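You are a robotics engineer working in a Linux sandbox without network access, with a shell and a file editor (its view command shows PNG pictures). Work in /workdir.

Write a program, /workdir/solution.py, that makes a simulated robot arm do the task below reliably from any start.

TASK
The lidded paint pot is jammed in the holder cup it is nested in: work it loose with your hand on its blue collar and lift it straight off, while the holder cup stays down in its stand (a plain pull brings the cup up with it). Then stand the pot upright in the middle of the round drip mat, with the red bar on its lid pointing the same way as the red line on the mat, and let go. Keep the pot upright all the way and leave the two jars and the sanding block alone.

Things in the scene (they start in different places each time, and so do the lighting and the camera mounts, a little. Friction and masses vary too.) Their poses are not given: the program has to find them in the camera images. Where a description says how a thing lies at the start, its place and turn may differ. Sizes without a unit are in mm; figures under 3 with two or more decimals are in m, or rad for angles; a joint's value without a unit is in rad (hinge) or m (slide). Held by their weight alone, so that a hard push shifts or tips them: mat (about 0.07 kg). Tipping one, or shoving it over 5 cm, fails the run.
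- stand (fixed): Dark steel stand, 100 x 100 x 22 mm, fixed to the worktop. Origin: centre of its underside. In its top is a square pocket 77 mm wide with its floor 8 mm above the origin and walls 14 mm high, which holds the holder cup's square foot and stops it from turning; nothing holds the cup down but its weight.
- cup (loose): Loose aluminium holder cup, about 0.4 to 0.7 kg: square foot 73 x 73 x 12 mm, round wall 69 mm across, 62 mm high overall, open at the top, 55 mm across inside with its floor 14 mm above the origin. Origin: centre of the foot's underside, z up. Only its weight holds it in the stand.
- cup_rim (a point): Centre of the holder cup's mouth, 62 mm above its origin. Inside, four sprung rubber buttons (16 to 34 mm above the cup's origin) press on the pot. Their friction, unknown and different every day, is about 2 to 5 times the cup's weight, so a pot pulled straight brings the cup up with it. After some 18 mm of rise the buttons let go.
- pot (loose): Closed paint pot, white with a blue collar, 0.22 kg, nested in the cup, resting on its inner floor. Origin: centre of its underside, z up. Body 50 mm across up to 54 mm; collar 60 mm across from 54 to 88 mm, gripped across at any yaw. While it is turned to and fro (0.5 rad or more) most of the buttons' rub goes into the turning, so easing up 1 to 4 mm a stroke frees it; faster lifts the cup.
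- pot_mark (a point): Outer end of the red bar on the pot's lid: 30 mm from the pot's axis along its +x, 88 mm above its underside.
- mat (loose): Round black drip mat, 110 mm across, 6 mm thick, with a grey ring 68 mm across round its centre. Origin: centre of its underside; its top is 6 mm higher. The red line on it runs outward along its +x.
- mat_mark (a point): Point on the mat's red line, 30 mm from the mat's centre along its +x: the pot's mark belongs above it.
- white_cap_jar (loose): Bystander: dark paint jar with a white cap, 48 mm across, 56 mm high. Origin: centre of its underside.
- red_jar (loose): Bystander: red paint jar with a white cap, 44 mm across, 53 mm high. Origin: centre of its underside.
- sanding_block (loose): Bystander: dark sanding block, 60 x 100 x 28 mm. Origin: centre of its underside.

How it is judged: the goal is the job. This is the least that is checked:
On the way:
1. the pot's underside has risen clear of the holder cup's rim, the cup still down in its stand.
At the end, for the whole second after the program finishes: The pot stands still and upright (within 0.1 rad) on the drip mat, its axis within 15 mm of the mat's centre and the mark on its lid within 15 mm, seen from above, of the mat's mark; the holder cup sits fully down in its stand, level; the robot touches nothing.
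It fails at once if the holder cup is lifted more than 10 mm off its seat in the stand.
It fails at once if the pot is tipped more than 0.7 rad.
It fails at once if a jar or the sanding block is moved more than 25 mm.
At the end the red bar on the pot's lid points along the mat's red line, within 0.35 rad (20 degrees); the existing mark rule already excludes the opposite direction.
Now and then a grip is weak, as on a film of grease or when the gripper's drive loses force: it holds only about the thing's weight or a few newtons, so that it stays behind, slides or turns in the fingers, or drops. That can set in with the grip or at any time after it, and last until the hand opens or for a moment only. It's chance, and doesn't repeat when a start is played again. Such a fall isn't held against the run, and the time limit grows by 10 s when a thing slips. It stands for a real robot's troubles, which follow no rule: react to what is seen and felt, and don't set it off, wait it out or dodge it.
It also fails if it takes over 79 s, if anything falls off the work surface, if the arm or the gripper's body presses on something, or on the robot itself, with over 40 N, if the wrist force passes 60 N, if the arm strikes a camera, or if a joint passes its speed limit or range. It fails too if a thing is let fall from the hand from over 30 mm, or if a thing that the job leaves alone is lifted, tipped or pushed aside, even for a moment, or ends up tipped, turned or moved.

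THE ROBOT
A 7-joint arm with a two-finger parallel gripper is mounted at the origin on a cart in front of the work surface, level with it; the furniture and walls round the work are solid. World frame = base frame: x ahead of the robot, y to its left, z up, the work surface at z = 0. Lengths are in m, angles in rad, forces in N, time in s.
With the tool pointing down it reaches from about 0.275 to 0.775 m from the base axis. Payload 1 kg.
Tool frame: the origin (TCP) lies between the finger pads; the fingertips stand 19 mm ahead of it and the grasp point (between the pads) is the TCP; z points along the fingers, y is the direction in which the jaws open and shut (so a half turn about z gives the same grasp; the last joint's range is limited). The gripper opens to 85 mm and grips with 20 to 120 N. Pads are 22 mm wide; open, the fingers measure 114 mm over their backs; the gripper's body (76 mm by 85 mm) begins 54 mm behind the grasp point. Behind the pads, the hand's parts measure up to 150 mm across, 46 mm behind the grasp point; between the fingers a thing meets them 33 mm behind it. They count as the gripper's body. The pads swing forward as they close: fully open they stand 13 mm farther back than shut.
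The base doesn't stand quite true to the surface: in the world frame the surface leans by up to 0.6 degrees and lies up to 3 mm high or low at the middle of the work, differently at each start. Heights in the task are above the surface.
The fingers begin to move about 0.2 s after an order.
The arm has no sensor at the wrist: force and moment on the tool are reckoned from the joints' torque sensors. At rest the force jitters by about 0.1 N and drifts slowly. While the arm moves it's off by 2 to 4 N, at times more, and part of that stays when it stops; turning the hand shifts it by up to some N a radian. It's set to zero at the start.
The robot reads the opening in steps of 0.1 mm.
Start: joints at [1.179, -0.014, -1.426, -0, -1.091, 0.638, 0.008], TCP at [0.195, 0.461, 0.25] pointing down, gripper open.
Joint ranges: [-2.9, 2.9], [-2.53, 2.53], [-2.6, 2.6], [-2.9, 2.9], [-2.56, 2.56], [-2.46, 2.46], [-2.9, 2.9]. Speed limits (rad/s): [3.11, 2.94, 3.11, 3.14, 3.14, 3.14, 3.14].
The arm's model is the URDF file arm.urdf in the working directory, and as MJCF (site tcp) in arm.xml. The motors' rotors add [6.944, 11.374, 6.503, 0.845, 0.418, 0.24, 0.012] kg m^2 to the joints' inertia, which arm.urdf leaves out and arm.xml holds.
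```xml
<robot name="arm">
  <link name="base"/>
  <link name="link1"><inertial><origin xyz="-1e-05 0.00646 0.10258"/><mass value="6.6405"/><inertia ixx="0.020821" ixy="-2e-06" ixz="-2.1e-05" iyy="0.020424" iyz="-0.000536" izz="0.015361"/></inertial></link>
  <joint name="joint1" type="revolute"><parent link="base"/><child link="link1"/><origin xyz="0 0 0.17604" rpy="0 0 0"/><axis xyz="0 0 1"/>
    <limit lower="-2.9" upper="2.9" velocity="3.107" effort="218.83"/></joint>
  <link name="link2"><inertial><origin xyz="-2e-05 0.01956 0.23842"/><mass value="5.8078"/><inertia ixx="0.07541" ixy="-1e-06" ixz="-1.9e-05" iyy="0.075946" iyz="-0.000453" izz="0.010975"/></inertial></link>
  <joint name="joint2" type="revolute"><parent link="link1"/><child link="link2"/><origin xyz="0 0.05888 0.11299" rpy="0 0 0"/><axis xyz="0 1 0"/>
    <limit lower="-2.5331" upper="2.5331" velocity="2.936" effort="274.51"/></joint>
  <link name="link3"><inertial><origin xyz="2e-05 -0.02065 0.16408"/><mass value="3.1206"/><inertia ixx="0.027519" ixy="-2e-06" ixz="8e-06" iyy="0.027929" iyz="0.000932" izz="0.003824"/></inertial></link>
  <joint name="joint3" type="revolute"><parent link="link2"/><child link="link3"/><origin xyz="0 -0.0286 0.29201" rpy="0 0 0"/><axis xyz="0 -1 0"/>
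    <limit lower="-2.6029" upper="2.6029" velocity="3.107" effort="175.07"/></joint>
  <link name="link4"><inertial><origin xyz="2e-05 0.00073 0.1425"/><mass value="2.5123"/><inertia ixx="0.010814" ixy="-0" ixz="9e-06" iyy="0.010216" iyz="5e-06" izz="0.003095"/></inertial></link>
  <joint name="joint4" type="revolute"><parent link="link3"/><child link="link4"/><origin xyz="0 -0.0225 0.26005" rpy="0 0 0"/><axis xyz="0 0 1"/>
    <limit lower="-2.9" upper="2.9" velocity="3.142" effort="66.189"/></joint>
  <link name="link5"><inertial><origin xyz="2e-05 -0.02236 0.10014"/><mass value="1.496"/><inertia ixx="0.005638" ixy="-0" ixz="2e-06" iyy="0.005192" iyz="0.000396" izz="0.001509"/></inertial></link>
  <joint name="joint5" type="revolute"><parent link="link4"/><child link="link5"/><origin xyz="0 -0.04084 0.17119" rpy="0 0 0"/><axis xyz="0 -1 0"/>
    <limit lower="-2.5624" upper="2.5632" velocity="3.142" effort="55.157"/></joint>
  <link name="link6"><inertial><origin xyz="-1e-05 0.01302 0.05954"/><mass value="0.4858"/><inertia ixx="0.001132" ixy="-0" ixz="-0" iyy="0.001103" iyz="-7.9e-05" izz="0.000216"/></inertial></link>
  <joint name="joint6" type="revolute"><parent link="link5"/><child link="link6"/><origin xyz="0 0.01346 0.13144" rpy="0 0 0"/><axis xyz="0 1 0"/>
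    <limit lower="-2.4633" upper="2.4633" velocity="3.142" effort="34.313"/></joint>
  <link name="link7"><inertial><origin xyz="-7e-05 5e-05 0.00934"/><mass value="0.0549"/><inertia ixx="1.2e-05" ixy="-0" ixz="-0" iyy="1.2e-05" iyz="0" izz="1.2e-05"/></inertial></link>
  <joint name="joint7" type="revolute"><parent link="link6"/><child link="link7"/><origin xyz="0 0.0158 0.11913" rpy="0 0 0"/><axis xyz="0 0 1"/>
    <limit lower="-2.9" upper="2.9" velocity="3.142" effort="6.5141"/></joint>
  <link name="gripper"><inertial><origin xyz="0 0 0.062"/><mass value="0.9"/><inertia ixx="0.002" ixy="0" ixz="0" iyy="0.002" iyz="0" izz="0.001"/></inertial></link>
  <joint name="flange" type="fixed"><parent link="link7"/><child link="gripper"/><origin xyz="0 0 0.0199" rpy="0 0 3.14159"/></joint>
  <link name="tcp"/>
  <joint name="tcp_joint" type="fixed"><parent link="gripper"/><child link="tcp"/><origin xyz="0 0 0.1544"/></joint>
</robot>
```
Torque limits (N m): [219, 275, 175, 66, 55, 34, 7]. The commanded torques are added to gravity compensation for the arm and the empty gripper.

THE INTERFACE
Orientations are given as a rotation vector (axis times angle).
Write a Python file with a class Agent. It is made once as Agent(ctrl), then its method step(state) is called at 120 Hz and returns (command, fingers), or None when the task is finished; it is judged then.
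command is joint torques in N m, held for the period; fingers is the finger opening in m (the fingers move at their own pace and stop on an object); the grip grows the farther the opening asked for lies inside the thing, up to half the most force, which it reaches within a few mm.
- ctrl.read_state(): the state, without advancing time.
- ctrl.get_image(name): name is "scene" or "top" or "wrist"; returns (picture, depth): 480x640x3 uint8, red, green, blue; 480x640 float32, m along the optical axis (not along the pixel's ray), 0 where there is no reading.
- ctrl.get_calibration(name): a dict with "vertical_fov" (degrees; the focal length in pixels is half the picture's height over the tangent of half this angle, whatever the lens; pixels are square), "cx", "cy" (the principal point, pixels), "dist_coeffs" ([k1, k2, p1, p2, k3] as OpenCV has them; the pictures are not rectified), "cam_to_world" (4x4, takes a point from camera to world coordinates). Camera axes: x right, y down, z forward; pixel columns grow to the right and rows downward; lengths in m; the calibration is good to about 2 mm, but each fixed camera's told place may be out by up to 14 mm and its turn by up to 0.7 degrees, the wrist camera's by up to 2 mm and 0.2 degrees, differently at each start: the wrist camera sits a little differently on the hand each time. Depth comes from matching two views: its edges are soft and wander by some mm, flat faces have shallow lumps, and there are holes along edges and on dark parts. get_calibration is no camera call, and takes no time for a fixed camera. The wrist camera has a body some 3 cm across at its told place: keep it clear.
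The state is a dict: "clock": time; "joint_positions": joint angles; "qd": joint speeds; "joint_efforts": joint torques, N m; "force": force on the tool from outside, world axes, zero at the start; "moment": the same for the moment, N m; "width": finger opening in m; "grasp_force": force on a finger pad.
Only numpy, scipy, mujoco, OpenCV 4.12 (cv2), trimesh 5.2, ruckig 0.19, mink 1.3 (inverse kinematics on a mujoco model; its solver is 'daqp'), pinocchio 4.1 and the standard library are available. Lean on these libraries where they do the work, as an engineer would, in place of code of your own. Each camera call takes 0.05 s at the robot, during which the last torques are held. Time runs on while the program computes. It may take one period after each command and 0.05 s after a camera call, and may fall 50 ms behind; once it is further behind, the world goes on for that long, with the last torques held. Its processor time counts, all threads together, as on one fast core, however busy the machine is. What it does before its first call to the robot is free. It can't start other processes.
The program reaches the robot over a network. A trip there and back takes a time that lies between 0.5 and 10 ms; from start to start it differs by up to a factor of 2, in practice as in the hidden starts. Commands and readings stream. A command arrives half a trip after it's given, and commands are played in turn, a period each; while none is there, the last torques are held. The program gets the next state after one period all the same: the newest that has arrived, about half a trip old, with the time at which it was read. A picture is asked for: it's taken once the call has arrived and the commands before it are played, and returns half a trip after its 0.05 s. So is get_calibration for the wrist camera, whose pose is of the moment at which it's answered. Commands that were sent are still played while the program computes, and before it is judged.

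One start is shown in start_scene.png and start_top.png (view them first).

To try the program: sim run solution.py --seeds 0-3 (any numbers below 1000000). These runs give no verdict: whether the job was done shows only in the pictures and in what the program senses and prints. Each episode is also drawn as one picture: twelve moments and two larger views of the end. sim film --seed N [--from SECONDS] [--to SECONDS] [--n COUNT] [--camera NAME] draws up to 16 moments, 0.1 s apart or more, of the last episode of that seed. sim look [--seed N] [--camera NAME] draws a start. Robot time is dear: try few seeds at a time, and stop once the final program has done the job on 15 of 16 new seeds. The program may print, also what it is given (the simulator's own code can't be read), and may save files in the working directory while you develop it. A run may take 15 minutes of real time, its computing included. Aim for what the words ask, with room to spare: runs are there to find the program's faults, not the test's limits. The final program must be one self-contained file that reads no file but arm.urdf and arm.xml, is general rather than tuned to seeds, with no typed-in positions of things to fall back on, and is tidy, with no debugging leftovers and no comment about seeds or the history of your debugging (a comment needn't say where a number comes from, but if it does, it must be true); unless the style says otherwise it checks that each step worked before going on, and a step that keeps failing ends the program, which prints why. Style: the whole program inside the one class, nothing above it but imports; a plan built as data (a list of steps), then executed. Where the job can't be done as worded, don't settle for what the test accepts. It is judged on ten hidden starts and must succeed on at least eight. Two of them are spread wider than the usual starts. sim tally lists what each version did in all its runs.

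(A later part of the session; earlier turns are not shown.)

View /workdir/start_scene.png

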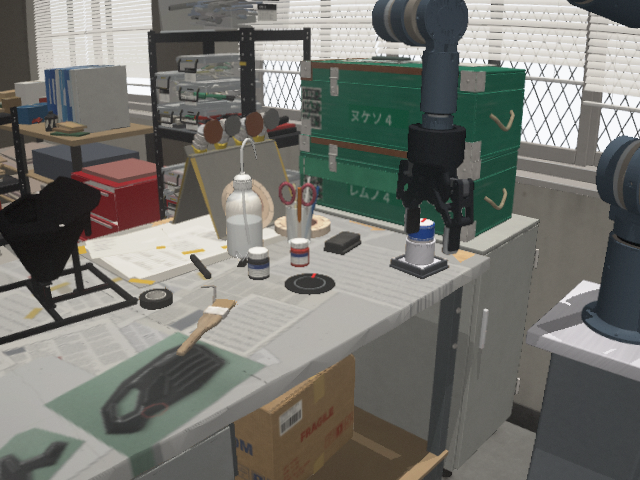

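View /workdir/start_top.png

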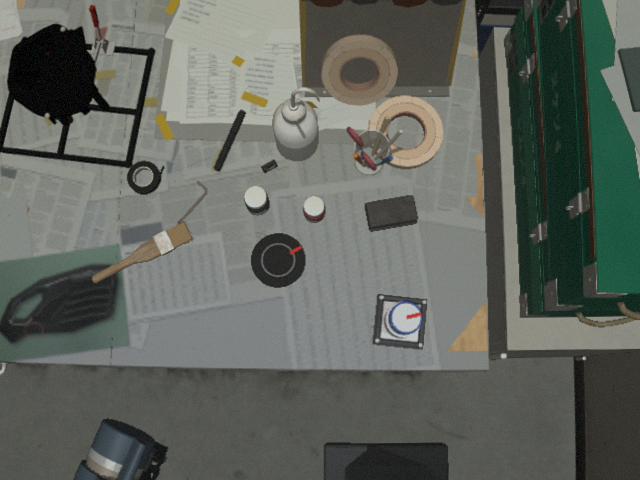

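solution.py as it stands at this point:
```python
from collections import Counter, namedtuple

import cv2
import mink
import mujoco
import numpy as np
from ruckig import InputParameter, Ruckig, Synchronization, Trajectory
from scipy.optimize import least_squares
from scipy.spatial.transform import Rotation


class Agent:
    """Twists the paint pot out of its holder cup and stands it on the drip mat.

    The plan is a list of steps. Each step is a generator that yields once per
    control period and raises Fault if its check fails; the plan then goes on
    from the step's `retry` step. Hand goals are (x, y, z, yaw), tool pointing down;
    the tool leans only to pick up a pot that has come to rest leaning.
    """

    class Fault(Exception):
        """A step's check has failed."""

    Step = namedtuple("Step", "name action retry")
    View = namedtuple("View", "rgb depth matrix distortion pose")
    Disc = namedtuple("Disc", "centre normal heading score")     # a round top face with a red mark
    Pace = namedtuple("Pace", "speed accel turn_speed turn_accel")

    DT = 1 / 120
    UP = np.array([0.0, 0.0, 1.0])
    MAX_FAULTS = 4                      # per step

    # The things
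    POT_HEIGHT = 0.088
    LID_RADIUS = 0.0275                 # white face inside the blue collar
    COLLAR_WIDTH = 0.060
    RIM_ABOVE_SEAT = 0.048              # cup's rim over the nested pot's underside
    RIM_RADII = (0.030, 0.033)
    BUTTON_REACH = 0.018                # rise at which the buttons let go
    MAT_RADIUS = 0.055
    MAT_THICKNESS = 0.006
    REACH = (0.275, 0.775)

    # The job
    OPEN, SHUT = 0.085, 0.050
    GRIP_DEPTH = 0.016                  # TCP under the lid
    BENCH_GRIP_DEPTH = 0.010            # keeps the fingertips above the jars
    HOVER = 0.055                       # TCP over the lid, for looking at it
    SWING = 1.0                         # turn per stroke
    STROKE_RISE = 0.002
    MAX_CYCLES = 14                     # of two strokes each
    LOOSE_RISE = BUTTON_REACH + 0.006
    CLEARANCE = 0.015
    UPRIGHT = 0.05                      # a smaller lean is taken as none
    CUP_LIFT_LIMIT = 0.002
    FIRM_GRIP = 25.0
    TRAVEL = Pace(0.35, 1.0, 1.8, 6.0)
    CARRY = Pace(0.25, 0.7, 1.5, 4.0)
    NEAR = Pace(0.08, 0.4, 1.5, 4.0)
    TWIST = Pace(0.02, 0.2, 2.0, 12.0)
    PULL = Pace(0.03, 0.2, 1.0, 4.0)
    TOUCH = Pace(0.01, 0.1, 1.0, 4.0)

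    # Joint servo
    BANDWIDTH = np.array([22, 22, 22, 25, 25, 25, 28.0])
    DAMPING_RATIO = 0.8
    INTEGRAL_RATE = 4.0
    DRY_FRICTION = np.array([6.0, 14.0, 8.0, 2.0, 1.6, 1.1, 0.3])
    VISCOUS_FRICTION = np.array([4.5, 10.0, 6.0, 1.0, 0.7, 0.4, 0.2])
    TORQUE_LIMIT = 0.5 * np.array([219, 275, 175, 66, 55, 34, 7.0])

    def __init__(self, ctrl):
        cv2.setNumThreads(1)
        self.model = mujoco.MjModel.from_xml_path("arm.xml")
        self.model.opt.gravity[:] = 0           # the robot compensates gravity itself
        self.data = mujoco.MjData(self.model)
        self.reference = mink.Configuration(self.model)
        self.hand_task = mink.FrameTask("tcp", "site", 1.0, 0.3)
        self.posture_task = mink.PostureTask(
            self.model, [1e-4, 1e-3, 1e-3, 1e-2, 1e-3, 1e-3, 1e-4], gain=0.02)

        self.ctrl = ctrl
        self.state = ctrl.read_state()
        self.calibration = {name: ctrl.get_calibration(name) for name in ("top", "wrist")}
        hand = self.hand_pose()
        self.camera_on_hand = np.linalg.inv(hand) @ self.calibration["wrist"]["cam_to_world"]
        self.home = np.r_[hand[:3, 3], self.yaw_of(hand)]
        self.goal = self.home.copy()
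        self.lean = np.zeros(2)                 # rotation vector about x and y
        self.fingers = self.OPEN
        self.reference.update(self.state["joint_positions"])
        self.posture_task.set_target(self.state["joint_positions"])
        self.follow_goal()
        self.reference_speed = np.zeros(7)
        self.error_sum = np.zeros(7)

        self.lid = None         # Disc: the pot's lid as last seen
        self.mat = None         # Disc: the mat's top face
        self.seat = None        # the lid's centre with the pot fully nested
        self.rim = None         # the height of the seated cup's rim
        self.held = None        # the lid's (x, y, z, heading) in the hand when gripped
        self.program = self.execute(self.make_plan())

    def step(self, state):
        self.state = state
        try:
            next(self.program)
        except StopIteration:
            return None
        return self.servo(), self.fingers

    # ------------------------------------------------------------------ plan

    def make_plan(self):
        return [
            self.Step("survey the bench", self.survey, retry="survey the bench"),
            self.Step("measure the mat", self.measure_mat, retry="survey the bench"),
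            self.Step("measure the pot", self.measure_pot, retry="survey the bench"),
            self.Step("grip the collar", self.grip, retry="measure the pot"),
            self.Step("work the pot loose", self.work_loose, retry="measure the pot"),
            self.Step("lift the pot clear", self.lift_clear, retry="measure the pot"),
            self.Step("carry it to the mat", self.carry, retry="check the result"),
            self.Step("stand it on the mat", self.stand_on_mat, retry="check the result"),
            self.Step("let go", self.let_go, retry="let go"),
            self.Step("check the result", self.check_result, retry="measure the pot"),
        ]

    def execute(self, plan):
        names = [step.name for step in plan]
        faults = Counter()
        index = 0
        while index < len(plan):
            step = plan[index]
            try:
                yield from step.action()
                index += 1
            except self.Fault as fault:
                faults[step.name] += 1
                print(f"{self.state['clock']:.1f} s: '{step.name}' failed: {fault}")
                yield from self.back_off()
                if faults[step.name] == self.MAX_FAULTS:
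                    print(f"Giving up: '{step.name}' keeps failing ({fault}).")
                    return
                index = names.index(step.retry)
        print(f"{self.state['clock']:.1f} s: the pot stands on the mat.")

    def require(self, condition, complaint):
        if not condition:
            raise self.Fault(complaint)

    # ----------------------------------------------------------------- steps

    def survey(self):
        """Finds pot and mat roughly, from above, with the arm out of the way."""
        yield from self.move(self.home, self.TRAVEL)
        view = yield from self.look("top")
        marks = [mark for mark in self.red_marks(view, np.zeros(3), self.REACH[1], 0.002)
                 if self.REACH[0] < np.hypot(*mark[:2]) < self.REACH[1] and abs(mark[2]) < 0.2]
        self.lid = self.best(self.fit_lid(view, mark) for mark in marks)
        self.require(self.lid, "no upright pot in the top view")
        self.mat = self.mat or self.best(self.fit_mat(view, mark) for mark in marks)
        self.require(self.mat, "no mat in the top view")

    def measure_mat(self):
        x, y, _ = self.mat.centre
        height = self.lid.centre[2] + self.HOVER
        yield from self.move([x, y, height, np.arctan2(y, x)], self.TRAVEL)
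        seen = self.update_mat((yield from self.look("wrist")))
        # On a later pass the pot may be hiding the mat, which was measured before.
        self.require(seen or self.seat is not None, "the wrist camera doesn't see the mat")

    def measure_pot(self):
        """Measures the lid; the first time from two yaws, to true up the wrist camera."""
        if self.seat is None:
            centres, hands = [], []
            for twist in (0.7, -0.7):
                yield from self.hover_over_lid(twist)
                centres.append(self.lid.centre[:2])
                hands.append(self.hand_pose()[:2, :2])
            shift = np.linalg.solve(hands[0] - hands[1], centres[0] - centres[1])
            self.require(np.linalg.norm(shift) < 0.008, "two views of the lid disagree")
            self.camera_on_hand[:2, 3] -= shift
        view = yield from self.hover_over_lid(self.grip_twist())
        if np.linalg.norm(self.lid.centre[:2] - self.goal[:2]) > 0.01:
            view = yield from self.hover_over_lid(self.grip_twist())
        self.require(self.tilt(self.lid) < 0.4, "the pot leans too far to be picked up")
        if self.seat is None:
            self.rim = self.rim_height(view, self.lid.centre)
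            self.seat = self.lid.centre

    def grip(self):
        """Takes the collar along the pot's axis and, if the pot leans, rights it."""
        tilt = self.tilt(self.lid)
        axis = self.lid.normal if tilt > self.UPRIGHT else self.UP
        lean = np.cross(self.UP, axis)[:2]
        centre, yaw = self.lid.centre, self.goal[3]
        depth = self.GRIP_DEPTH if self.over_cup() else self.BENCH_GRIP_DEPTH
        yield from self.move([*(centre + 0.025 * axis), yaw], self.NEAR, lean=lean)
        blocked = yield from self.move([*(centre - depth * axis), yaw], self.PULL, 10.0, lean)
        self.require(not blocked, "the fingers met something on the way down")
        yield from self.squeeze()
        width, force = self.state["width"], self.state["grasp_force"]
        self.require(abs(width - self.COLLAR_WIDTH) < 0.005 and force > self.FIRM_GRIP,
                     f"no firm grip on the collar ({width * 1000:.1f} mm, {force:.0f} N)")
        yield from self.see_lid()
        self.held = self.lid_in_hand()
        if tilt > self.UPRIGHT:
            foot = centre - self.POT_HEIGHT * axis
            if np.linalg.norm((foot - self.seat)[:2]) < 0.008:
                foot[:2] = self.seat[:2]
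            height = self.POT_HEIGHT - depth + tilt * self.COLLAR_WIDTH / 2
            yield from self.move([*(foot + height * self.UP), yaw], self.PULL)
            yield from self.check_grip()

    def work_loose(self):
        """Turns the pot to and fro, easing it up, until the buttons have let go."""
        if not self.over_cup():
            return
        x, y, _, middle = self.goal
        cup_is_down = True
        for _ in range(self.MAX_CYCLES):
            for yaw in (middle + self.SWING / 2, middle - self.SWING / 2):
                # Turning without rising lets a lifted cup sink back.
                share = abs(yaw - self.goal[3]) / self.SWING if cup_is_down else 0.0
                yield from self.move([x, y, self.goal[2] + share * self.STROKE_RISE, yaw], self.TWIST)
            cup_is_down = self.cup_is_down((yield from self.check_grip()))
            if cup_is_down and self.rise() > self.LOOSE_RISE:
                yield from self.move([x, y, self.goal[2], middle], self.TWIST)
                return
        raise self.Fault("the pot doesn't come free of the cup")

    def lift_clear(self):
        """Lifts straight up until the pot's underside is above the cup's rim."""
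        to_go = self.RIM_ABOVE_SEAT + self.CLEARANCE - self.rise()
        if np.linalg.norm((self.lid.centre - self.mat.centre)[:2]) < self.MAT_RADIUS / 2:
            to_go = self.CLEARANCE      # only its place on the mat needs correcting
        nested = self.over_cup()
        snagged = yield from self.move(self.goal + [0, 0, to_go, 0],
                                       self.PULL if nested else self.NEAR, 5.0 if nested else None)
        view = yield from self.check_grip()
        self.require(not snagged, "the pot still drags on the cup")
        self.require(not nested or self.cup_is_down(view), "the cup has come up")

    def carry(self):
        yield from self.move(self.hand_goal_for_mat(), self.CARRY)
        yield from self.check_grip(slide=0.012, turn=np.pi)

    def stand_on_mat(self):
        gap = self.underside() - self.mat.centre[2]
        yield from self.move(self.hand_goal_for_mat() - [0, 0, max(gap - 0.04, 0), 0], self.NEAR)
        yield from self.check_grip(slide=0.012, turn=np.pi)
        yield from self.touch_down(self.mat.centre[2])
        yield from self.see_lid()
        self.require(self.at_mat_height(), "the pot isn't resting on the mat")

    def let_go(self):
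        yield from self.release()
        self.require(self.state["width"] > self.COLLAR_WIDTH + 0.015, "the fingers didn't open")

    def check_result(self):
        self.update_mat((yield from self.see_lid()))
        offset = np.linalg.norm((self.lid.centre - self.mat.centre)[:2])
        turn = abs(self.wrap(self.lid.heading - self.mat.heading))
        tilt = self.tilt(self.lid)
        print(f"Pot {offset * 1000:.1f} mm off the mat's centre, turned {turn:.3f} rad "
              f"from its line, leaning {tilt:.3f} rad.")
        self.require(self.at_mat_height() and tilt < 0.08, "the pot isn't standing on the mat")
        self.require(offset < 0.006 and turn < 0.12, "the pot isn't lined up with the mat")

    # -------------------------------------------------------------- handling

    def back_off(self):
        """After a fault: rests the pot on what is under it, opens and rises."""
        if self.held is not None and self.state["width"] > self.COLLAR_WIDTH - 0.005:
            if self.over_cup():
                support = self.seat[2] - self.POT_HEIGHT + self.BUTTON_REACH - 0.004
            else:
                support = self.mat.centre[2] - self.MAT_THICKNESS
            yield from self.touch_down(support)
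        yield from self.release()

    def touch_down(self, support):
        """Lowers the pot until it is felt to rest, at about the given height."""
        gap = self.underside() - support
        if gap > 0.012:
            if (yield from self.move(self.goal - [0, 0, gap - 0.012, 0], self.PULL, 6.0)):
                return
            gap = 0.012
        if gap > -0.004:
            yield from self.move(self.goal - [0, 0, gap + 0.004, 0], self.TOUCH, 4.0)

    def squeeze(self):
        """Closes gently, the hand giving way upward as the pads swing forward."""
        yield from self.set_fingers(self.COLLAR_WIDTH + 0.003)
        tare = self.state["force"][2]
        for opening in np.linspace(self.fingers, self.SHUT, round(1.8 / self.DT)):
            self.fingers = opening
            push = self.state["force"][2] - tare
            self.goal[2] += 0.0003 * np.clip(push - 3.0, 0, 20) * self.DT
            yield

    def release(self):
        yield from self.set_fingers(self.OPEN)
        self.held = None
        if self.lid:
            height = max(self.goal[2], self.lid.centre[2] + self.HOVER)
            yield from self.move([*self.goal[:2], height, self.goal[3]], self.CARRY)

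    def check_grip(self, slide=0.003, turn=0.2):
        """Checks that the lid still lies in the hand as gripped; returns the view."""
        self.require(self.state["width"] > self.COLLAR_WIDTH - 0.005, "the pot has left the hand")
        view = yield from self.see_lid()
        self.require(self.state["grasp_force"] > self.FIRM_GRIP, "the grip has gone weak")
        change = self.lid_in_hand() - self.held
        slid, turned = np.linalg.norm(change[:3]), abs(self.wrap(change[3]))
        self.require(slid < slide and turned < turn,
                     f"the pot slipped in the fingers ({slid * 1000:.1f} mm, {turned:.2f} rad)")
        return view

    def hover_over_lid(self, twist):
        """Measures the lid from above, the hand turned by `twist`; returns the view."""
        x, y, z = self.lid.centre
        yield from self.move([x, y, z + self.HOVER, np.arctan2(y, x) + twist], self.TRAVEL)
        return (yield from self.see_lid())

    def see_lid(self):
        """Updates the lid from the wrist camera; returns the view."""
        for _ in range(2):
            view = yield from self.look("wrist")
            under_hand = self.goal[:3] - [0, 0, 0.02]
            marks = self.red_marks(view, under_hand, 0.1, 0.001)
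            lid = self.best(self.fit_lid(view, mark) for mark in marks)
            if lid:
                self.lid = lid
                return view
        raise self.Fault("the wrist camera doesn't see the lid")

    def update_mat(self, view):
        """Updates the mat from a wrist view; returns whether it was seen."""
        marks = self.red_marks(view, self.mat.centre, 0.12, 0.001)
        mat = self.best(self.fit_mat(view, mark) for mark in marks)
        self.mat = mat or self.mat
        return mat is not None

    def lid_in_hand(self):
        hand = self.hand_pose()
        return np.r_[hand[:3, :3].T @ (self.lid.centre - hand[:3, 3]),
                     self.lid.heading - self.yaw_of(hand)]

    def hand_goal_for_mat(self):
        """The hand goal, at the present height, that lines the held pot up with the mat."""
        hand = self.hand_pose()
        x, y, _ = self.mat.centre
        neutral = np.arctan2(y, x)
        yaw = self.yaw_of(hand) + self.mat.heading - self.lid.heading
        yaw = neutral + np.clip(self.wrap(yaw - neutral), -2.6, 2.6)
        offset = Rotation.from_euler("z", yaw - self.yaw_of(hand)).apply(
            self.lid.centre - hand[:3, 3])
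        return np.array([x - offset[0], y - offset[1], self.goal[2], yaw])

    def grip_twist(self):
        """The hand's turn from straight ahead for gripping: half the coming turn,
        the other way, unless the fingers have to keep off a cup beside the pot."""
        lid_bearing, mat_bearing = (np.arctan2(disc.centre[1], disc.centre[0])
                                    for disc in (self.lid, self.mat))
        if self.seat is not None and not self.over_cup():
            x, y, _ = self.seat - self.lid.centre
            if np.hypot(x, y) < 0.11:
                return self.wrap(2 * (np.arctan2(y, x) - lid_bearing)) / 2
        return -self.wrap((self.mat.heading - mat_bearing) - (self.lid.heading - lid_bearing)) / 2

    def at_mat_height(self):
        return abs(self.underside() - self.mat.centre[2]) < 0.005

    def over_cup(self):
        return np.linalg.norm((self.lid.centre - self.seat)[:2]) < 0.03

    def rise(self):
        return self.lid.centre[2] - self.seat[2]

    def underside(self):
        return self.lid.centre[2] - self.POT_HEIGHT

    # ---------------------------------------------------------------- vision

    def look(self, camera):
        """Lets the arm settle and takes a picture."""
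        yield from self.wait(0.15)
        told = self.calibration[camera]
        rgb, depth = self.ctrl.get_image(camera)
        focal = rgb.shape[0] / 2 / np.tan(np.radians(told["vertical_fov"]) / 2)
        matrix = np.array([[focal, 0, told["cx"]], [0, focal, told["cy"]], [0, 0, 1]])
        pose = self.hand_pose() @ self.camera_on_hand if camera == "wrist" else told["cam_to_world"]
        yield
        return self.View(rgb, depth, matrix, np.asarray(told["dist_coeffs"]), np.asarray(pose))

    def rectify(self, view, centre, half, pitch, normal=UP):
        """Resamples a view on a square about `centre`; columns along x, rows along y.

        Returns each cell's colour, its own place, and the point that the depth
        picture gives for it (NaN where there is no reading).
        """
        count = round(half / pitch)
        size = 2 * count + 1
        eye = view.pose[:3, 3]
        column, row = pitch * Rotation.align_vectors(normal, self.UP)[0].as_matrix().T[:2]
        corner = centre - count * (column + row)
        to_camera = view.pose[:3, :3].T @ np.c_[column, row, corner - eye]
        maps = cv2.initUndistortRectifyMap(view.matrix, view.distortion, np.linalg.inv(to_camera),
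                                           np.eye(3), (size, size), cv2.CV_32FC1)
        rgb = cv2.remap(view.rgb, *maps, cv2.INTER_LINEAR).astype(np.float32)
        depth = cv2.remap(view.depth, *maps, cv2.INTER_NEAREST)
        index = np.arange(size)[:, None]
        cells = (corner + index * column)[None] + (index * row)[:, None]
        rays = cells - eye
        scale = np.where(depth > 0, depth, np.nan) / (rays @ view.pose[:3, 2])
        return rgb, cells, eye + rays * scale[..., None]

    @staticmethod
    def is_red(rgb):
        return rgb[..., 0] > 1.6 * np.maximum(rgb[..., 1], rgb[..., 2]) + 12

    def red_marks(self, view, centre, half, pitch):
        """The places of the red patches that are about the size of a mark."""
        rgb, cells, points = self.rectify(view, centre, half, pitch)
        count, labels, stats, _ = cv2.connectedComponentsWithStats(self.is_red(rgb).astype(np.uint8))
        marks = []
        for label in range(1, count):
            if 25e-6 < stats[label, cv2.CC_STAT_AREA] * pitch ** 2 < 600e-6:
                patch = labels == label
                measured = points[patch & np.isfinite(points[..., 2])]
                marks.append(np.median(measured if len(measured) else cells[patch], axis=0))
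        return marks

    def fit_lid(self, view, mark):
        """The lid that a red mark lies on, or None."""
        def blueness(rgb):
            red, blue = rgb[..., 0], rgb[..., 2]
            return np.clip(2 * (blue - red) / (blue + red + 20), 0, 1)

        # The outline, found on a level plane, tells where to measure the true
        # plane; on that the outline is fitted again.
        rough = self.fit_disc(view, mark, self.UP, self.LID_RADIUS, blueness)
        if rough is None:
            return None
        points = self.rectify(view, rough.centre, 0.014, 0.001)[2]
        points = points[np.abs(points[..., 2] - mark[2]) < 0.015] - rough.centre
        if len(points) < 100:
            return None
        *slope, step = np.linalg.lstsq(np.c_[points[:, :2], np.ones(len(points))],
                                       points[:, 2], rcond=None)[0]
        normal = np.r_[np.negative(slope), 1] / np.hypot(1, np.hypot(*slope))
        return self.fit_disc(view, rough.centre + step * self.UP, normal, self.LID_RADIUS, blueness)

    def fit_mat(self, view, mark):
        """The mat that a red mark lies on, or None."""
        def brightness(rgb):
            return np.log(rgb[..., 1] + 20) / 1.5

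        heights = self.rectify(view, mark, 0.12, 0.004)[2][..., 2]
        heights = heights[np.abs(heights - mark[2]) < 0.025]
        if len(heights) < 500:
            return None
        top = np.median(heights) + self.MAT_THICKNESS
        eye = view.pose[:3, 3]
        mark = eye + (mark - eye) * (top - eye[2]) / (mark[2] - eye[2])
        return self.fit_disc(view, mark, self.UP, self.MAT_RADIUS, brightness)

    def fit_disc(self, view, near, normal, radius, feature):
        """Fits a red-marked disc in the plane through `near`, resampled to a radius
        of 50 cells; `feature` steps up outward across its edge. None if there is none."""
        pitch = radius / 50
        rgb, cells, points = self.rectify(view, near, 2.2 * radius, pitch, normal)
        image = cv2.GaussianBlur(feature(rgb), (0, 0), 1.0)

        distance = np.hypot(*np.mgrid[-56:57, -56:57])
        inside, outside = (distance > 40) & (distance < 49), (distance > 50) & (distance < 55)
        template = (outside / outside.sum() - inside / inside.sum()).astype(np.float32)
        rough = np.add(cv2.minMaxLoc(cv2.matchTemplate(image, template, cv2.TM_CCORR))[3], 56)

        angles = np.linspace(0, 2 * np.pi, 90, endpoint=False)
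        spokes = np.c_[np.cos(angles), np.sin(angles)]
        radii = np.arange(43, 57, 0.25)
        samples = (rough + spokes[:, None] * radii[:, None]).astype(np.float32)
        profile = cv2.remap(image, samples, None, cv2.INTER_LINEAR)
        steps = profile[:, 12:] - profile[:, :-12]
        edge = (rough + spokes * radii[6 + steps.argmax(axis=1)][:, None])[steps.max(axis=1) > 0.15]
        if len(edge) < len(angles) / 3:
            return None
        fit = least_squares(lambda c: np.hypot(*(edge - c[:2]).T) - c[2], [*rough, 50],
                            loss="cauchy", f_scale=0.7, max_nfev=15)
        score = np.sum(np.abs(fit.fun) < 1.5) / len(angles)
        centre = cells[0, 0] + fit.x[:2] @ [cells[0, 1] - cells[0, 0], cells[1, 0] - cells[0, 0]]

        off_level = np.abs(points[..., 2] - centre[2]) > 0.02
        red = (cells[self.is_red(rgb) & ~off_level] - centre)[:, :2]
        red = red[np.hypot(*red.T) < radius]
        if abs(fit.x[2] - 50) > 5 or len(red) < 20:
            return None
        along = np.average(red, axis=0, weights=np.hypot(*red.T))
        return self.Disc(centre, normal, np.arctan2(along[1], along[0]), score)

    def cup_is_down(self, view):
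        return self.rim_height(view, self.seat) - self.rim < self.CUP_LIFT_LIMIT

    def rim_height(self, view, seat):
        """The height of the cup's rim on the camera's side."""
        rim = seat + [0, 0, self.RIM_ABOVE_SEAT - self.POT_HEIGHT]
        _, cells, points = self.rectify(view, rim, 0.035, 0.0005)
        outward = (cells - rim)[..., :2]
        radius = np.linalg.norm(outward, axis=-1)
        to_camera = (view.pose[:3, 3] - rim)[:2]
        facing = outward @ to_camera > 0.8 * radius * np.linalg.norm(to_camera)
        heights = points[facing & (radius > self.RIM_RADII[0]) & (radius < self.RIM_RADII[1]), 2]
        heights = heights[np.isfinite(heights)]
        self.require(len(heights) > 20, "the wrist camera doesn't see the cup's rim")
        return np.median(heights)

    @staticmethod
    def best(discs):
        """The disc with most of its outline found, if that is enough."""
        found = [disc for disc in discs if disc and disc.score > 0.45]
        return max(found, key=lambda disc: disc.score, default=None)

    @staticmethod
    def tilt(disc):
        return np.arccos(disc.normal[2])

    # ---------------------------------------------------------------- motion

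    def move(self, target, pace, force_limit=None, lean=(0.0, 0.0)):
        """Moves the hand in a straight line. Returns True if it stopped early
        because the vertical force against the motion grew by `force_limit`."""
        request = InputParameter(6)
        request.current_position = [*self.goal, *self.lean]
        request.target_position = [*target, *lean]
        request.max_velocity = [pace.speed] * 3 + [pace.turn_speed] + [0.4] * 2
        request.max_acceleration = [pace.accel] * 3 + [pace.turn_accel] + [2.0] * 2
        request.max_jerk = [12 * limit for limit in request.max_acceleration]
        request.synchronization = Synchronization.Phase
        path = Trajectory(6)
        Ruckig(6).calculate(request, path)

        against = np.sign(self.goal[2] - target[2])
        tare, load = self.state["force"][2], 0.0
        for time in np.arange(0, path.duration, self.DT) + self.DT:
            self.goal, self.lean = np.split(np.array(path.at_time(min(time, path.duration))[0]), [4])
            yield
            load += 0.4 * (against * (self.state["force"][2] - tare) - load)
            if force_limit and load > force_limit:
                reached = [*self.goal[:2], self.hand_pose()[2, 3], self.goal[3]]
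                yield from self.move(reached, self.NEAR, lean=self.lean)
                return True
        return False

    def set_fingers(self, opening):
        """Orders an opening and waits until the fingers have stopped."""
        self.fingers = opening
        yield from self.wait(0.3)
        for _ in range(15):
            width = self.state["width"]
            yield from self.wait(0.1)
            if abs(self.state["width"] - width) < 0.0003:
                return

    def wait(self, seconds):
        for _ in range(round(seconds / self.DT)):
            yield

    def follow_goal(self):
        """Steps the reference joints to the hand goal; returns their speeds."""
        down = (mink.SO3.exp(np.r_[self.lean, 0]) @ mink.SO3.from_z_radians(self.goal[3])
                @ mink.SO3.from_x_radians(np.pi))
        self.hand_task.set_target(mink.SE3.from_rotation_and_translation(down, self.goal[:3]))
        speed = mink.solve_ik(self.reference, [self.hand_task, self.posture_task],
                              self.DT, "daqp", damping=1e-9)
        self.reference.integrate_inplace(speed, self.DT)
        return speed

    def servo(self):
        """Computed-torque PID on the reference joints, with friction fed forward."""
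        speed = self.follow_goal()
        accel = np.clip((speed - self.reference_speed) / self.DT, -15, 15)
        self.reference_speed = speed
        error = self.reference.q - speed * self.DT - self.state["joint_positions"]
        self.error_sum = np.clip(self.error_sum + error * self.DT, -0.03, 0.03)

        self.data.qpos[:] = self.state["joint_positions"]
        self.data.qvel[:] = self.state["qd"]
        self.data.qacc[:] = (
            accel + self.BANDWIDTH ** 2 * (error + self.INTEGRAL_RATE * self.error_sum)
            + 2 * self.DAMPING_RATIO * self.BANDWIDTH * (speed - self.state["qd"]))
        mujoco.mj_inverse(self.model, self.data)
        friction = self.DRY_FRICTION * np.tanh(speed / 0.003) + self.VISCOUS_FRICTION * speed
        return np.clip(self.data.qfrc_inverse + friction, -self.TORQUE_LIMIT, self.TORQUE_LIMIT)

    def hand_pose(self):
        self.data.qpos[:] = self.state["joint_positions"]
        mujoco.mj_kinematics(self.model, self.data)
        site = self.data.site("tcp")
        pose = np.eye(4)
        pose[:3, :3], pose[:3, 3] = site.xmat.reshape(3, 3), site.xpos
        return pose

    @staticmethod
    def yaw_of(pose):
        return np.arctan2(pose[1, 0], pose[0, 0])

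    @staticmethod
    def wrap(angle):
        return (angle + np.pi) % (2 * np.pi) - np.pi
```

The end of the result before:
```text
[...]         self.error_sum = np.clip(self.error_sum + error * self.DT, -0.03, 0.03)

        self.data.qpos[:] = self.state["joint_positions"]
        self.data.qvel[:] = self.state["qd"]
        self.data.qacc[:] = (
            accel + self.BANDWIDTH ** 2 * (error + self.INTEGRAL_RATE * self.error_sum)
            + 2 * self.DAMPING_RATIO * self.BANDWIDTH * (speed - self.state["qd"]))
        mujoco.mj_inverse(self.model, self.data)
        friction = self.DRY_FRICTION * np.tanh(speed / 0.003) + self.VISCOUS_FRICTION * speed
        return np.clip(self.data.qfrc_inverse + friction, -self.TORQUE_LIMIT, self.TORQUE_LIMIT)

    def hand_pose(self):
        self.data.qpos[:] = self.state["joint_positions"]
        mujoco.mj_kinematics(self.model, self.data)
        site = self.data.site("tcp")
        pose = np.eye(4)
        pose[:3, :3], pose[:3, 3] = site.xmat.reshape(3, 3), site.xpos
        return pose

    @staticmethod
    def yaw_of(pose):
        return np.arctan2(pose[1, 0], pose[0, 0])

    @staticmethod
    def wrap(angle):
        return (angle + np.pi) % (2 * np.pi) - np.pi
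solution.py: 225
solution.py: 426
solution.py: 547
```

```bash
cd /workdir; python - <<'E'
s=open('solution.py').read()
def rep(a,b):
    global s
    assert s.count(a)==1,a
    s=s.replace(a,b)
rep('''                yield from self.move([x, y, self.goal[2] + share * self.STROKE_RISE, yaw], self.TWIST)
''','''                height = self.goal[2] + share * self.STROKE_RISE
                yield from self.move([x, y, height, yaw], self.TWIST)
''')
rep('''        count, labels, stats, _ = cv2.connectedComponentsWithStats(self.is_red(rgb).astype(np.uint8))
''','''        red = self.is_red(rgb).astype(np.uint8)
        count, labels, stats, _ = cv2.connectedComponentsWithStats(red)
''')
rep('''            self.goal, self.lean = np.split(np.array(path.at_time(min(time, path.duration))[0]), [4])
''','''            position = np.array(path.at_time(min(time, path.duration))[0])
            self.goal, self.lean = position[:4], position[4:]
''')
open('solution.py','w').write(s)
E
cat > dev/fuzz.py <<'E'
import sys,numpy as np
sys.path.insert(0,'.');from solution import Agent
A=Agent.__new__(Agent);A.state={'force':np.zeros(3)};r=np.random.default_rng(0);bad=0
for i in range(60000):
    A.goal=r.uniform(-.6,.6,4);A.lean=r.normal(size=2)*r.choice([0,1e-17,1e-15,.1])
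    d=r.normal(size=4)*r.choice([0,1e-16,1e-12,1e-8,1e-5,1e-3,.03,.3],4)
    try: next(A.move(A.goal+d,[A.TRAVEL,A.CARRY,A.NEAR,A.TWIST,A.PULL,A.TOUCH][i%6]),None)
    except Exception as e:
        bad+=1
        if bad<4:print(d,A.lean,str(e)[:100])
print(bad)
E
python dev/fuzz.py
(cat solution.py dev/tail.py; cat <<'E'
L=Agent
class Agent(L):
    def work_loose(s):
        yield from s.move(s.goal+[0,0,.005,0],s.TOUCH)
        print('after straight pull, cup down:',s.cup_is_down((yield from s.check_grip())))
        yield from super().work_loose()
E
) > dev/pull.py; sim run dev/pull.py --seeds 18
```

```text
0
seed 18: ran (32.17 s, 0.23 s of it while the program computed)
  peaks (forces smoothed over 0.04 s; joint_speed as a share of its limit): {'wrist_N': 14.22, 'joint_speed': 0.66}
  printed:
      grip: tilt 0.015 rise 0.0 off [0. 0.]
      gripped: tilt 0.012 [ 1.0000e-04 -1.0000e-04 -1.5200e-02 -1.9258e+00] 0.05844799999999999 66
    after straight pull, cup down: False
    Pot 0.2 mm off the mat's centre, turned 0.023 rad from its line, leaning 0.016 rad.
    30.8 s: the pot stands on the mat.
    log 0 rise/cup 6.0/5.3 9.0/3.9 9.1/-0.0 13.0/-0.0 17.6/-0.0 20.9/0.0 25.0/-0.0 62.9/-0.1
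seed 18 drawn, picture: /workdir/pics/film_15_18.png
1 run
```

```bash
cd /workdir; sim run solution.py --seeds 101-104; sim run solution.py --seeds 105-108
```

```text
seed 101: ran (33.09 s, 0.12 s of it while the program computed)
  peaks (forces smoothed over 0.04 s; joint_speed as a share of its limit): {'wrist_N': 16.17, 'joint_speed': 0.7}
  printed:
    Pot 0.4 mm off the mat's centre, turned 0.013 rad from its line, leaning 0.020 rad.
    31.8 s: the pot stands on the mat.
seed 102: ran (32.37 s, 0.13 s of it while the program computed)
  peaks (forces smoothed over 0.04 s; joint_speed as a share of its limit): {'wrist_N': 13.18, 'joint_speed': 0.71}
  printed:
    Pot 2.1 mm off the mat's centre, turned 0.033 rad from its line, leaning 0.007 rad.
    31.1 s: the pot stands on the mat.
seed 103: ran (33.4 s, 0.12 s of it while the program computed)
  peaks (forces smoothed over 0.04 s; joint_speed as a share of its limit): {'wrist_N': 15.47, 'joint_speed': 0.71}
  printed:
    Pot 0.8 mm off the mat's centre, turned 0.019 rad from its line, leaning 0.013 rad.
    32.1 s: the pot stands on the mat.
seed 104: ran (33.53 s, 0.15 s of it while the program computed)
  peaks (forces smoothed over 0.04 s; joint_speed as a share of its limit): {'wrist_N': 9.25, 'joint_speed': 0.72}
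  printed:
    Pot 0.4 mm off the mat's centre, turned 0.020 rad from its line, leaning 0.003 rad.
    32.2 s: the pot stands on the mat.
seed 101 drawn, picture: /workdir/pics/film_19_101.png
seed 102 drawn, picture: /workdir/pics/film_19_102.png
seed 103 drawn, picture: /workdir/pics/film_19_103.png
seed 104 drawn, picture: /workdir/pics/film_19_104.png
4 run
seed 105: ran (33.38 s, 0.14 s of it while the program computed)
  peaks (forces smoothed over 0.04 s; joint_speed as a share of its limit): {'wrist_N': 9.79, 'joint_speed': 0.7}
  printed:
    Pot 0.4 mm off the mat's centre, turned 0.023 rad from its line, leaning 0.012 rad.
    32.1 s: the pot stands on the mat.
seed 106: ran (32.57 s, 0.14 s of it while the program computed)
  peaks (forces smoothed over 0.04 s; joint_speed as a share of its limit): {'wrist_N': 17.02, 'joint_speed': 0.7}
  printed:
    Pot 0.6 mm off the mat's centre, turned 0.020 rad from its line, leaning 0.006 rad.
    31.3 s: the pot stands on the mat.
seed 107: ran (33.71 s, 0.13 s of it while the program computed)
  peaks (forces smoothed over 0.04 s; joint_speed as a share of its limit): {'wrist_N': 13.68, 'joint_speed': 0.69}
  printed:
    Pot 2.1 mm off the mat's centre, turned 0.026 rad from its line, leaning 0.020 rad.
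    32.4 s: the pot stands on the mat.
seed 108: ran (32.08 s, 0.13 s of it while the program computed)
  peaks (forces smoothed over 0.04 s; joint_speed as a share of its limit): {'wrist_N': 16.97, 'joint_speed': 0.72}
  printed:
    Pot 0.3 mm off the mat's centre, turned 0.000 rad from its line, leaning 0.019 rad.
    30.8 s: the pot stands on the mat.
seed 105 drawn, picture: /workdir/pics/film_23_105.png
seed 106 drawn, picture: /workdir/pics/film_23_106.png
seed 107 drawn, picture: /workdir/pics/film_23_107.png
seed 108 drawn, picture: /workdir/pics/film_23_108.png
4 run
```

```bash
cd /workdir; sim run solution.py --seeds 109-112; sim run solution.py --seeds 113-116; sim tally
```

```text
seed 109: ran (34.66 s, 0.13 s of it while the program computed)
  peaks (forces smoothed over 0.04 s; joint_speed as a share of its limit): {'wrist_N': 16.61, 'joint_speed': 0.7}
  printed:
    Pot 1.5 mm off the mat's centre, turned 0.047 rad from its line, leaning 0.023 rad.
    33.4 s: the pot stands on the mat.
seed 110: ran (32.95 s, 0.08 s of it while the program computed)
  peaks (forces smoothed over 0.04 s; joint_speed as a share of its limit): {'wrist_N': 15.3, 'joint_speed': 0.7}
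  printed:
    Pot 1.4 mm off the mat's centre, turned 0.014 rad from its line, leaning 0.012 rad.
    31.6 s: the pot stands on the mat.
seed 111: ran (32.32 s, 0.12 s of it while the program computed)
  peaks (forces smoothed over 0.04 s; joint_speed as a share of its limit): {'wrist_N': 14.64, 'joint_speed': 0.72}
  printed:
    Pot 1.5 mm off the mat's centre, turned 0.041 rad from its line, leaning 0.019 rad.
    31.0 s: the pot stands on the mat.
seed 112: ran (33.11 s, 0.13 s of it while the program computed)
  peaks (forces smoothed over 0.04 s; joint_speed as a share of its limit): {'wrist_N': 11.19, 'joint_speed': 0.72}
  printed:
    Pot 0.0 mm off the mat's centre, turned 0.014 rad from its line, leaning 0.011 rad.
    31.8 s: the pot stands on the mat.
seed 109 drawn, picture: /workdir/pics/film_27_109.png
seed 110 drawn, picture: /workdir/pics/film_27_110.png
seed 111 drawn, picture: /workdir/pics/film_27_111.png
seed 112 drawn, picture: /workdir/pics/film_27_112.png
4 run
seed 113: ran (32.52 s, 0.12 s of it while the program computed)
  peaks (forces smoothed over 0.04 s; joint_speed as a share of its limit): {'wrist_N': 12.81, 'joint_speed': 0.67}
  printed:
    Pot 0.4 mm off the mat's centre, turned 0.021 rad from its line, leaning 0.013 rad.
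    31.2 s: the pot stands on the mat.
seed 114: ran (33.85 s, 0.12 s of it while the program computed)
  peaks (forces smoothed over 0.04 s; joint_speed as a share of its limit): {'wrist_N': 16.73, 'joint_speed': 0.73}
  printed:
    Pot 1.5 mm off the mat's centre, turned 0.028 rad from its line, leaning 0.018 rad.
    32.5 s: the pot stands on the mat.
seed 115: ran (33.42 s, 0.07 s of it while the program computed)
  peaks (forces smoothed over 0.04 s; joint_speed as a share of its limit): {'wrist_N': 16.65, 'joint_speed': 0.7}
  printed:
    Pot 2.6 mm off the mat's centre, turned 0.053 rad from its line, leaning 0.016 rad.
    32.1 s: the pot stands on the mat.
seed 116: ran (40.33 s, 0.12 s of it while the program computed)
  peaks (forces smoothed over 0.04 s; joint_speed as a share of its limit): {'wrist_N': 9.5, 'joint_speed': 0.72}
  printed:
    10.9 s: 'grip the collar' failed: no firm grip on the collar (59.6 mm, 14 N)
    Pot 3.6 mm off the mat's centre, turned 0.020 rad from its line, leaning 0.011 rad.
    39.0 s: the pot stands on the mat.
seed 113 drawn, picture: /workdir/pics/film_31_113.png
seed 114 drawn, picture: /workdir/pics/film_31_114.png
seed 115 drawn, picture: /workdir/pics/film_31_115.png
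seed 116 drawn, picture: /workdir/pics/film_31_116.png
4 run
versions 1-1: 1 runs
version 2, dev/probe2.py: 1 runs, on seeds 0; peak wrist force 5 N, highest fall 0 mm, largest shift of a thing to be left alone 0 mm
version 3, dev/logged.py: 1 runs, on seeds 0; peak wrist force 27 N, highest fall 0 mm, largest shift of a thing to be left alone 0 mm
version 4, dev/logged.py: 4 runs, on seeds 5-8; peak wrist force 24 N, highest fall 0 mm, largest shift of a thing to be left alone 0 mm
version 5, dev/inj_10.py: 1 runs, on seeds 10; peak wrist force 16 N, highest fall 0 mm, largest shift of a thing to be left alone 0 mm
version 6, dev/inj_11.py: 1 runs, on seeds 11; peak wrist force 11 N, highest fall 52 mm, largest shift of a thing to be left alone 0 mm
version 7, dev/inj_12.py: 1 runs, on seeds 12; peak wrist force 17 N, highest fall 21 mm, largest shift of a thing to be left alone 0 mm
version 8, dev/inj_12.py: 1 runs, on seeds 12; peak wrist force 17 N, highest fall 27 mm, largest shift of a thing to be left alone 0 mm
version 9, dev/inj_13.py: 1 runs, on seeds 13; peak wrist force 17 N, highest fall 15 mm, largest shift of a thing to be left alone 0 mm
version 10, dev/inj_17.py: 1 runs, on seeds 17; peak wrist force 15 N, highest fall 50 mm, largest shift of a thing to be left alone 0 mm
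version 11, dev/inj_14.py: 1 runs, on seeds 14; peak wrist force 13 N, highest fall 43 mm, largest shift of a thing to be left alone 35 mm
version 12, dev/pull.py: 1 runs, on seeds 18; peak wrist force 14 N, highest fall 0 mm, largest shift of a thing to be left alone 0 mm
version 13, solution.py as it stands: 16 runs, on seeds 101-116; peak wrist force 17 N, highest fall 0 mm, largest shift of a thing to be left alone 0 mm
```

```bash
cd /workdir; sim film --seed 14 --from 25 --to 36 --n 16 --camera wrist; python -c "
import cv2,glob,numpy as np
ims=[cv2.resize(cv2.imread(glob.glob(f'pics/film_*_{s}.png')[0])[675:],None,fx=.55,fy=.55,interpolation=cv2.INTER_AREA) for s in range(101,117)]
ims+=[ims[0]*0]*2
cv2.imwrite('dev/a.png',np.vstack([np.hstack(ims[k:k+3]) for k in range(0,18,3)]))"
```

View /workdir/pics/part_5_14.png

View /workdir/dev/a.png

```text
picture: /workdir/pics/part_5_14.png
```

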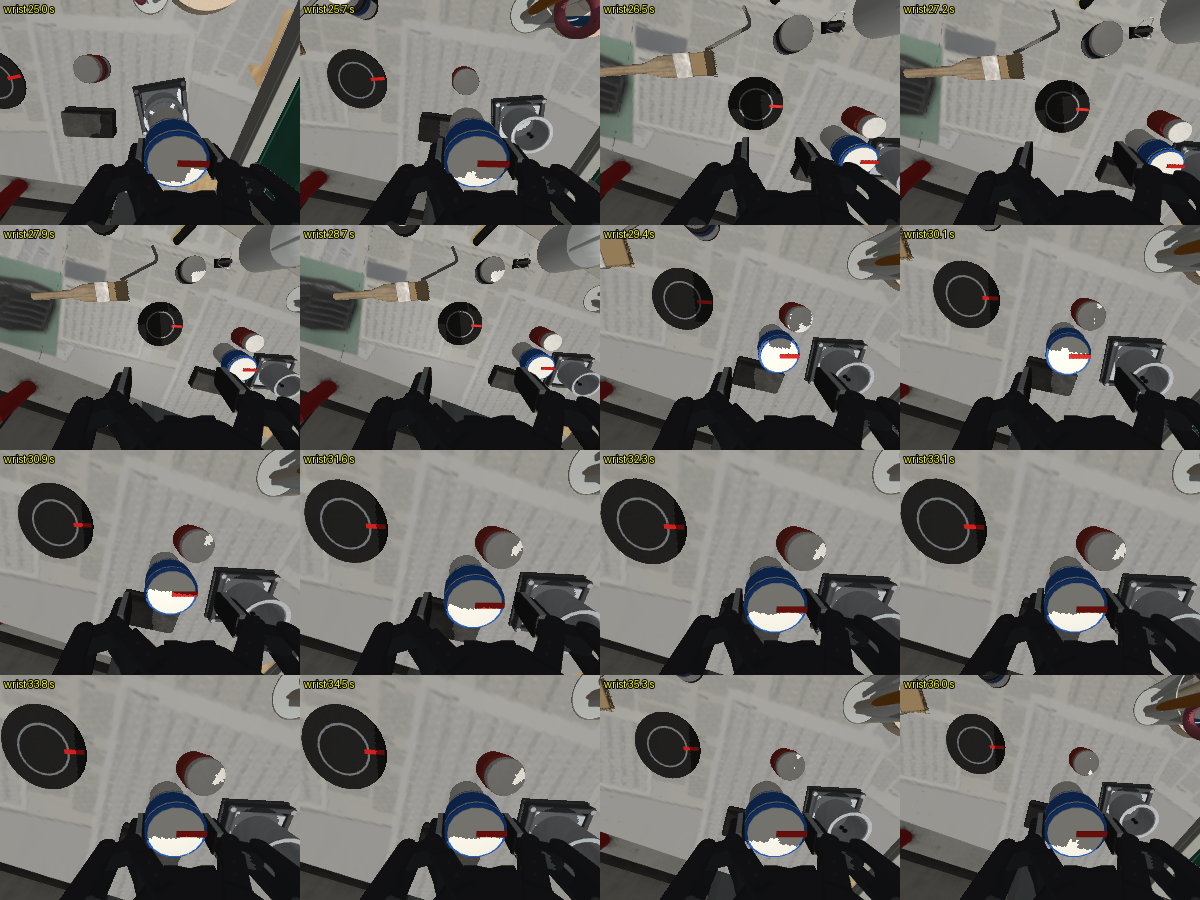

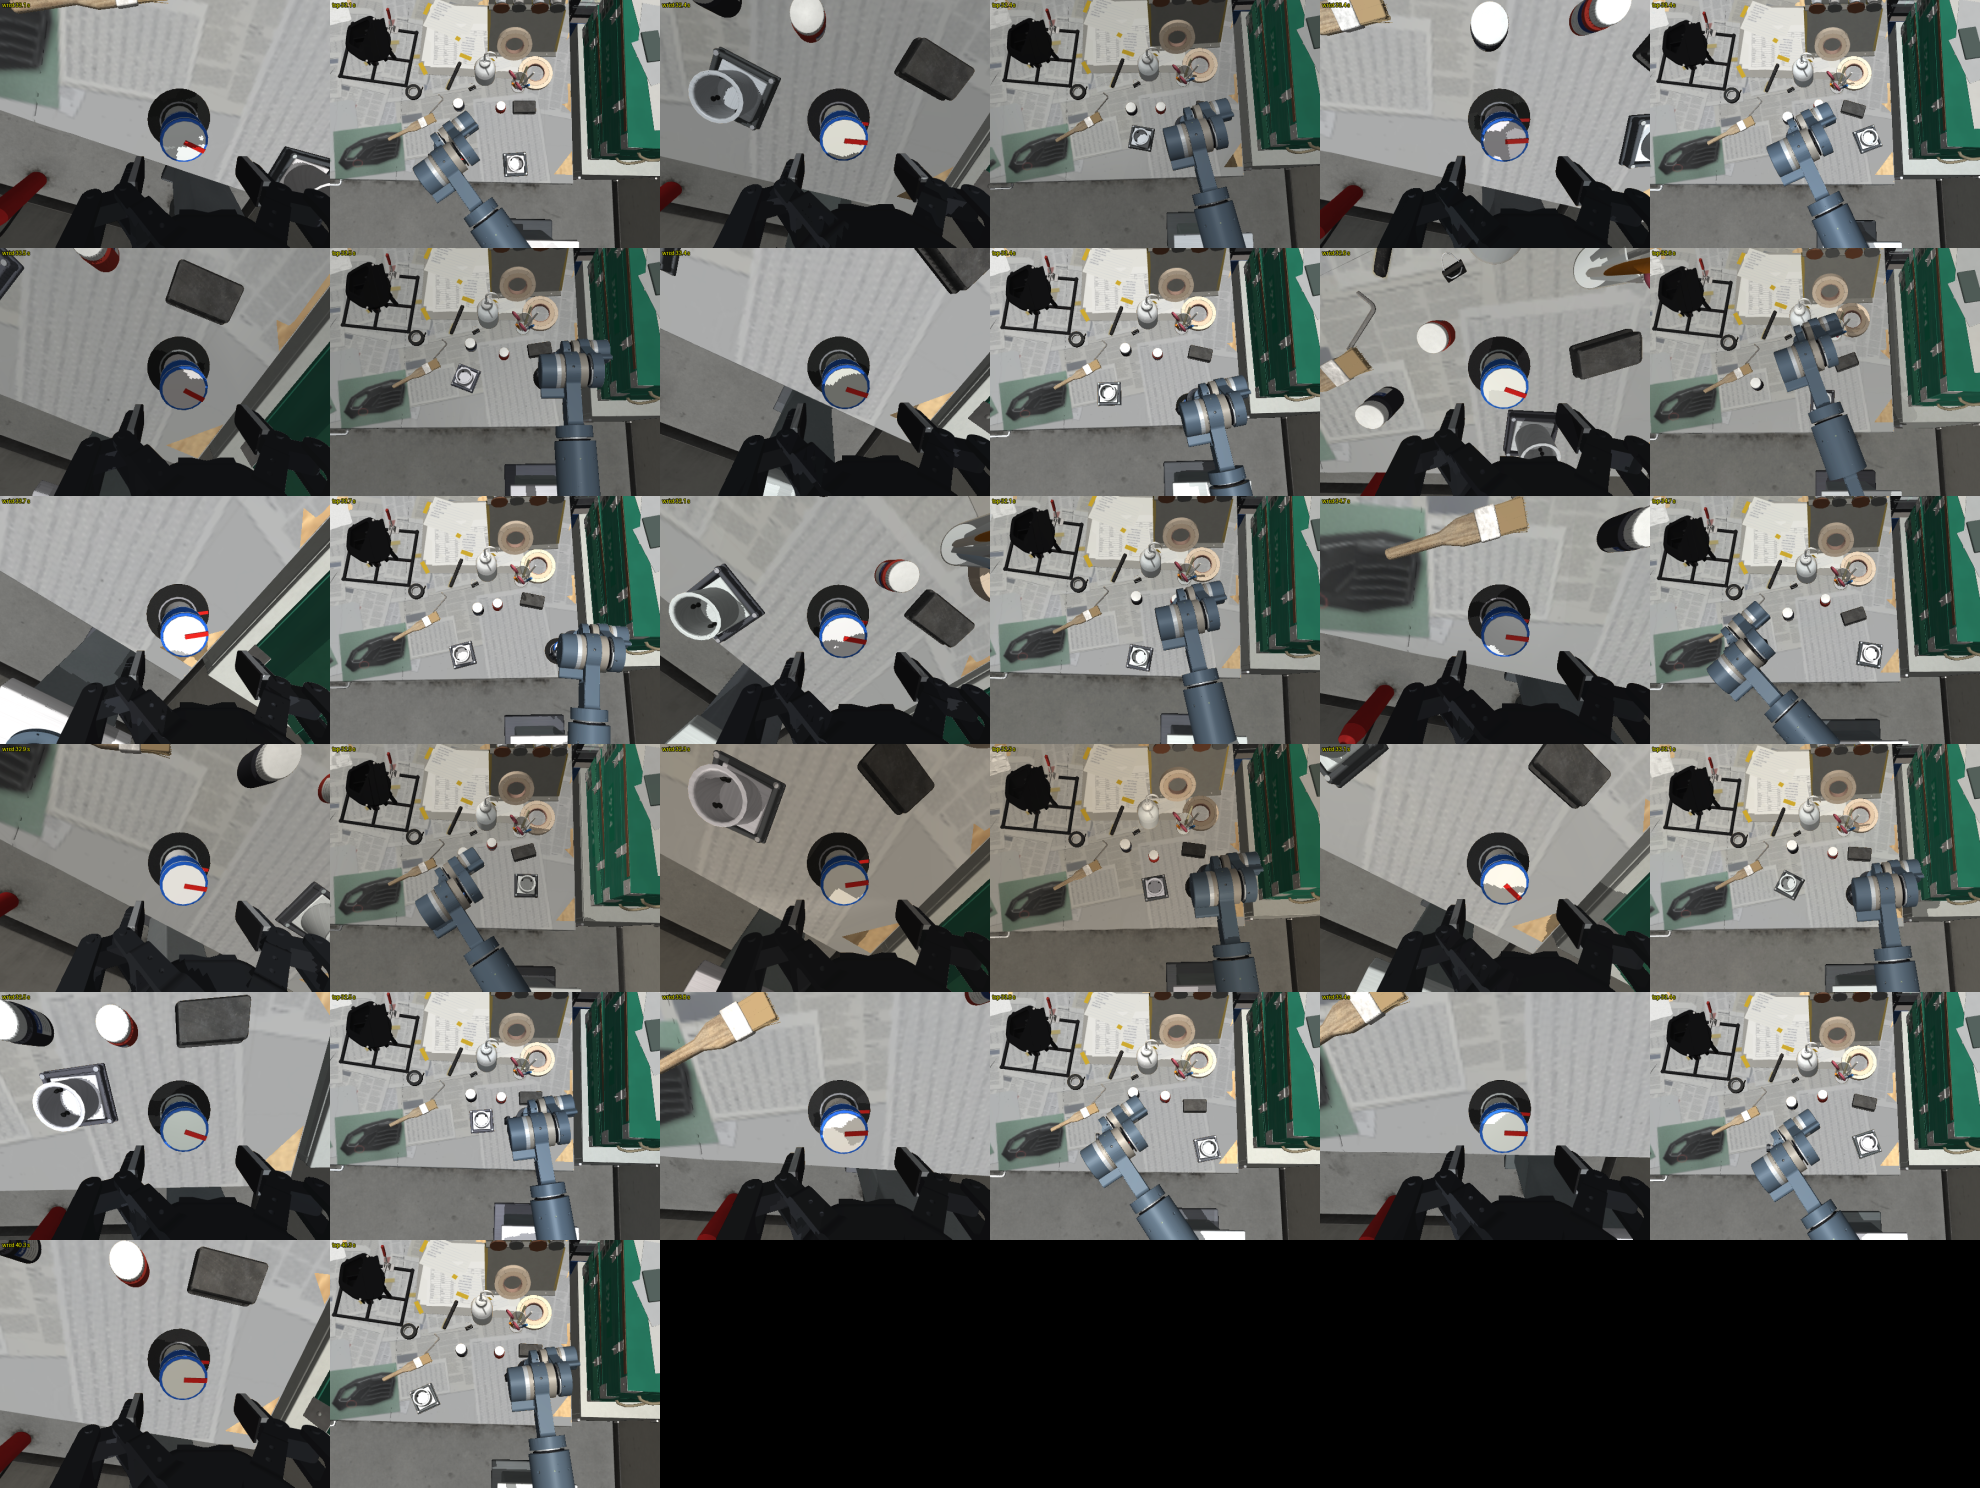

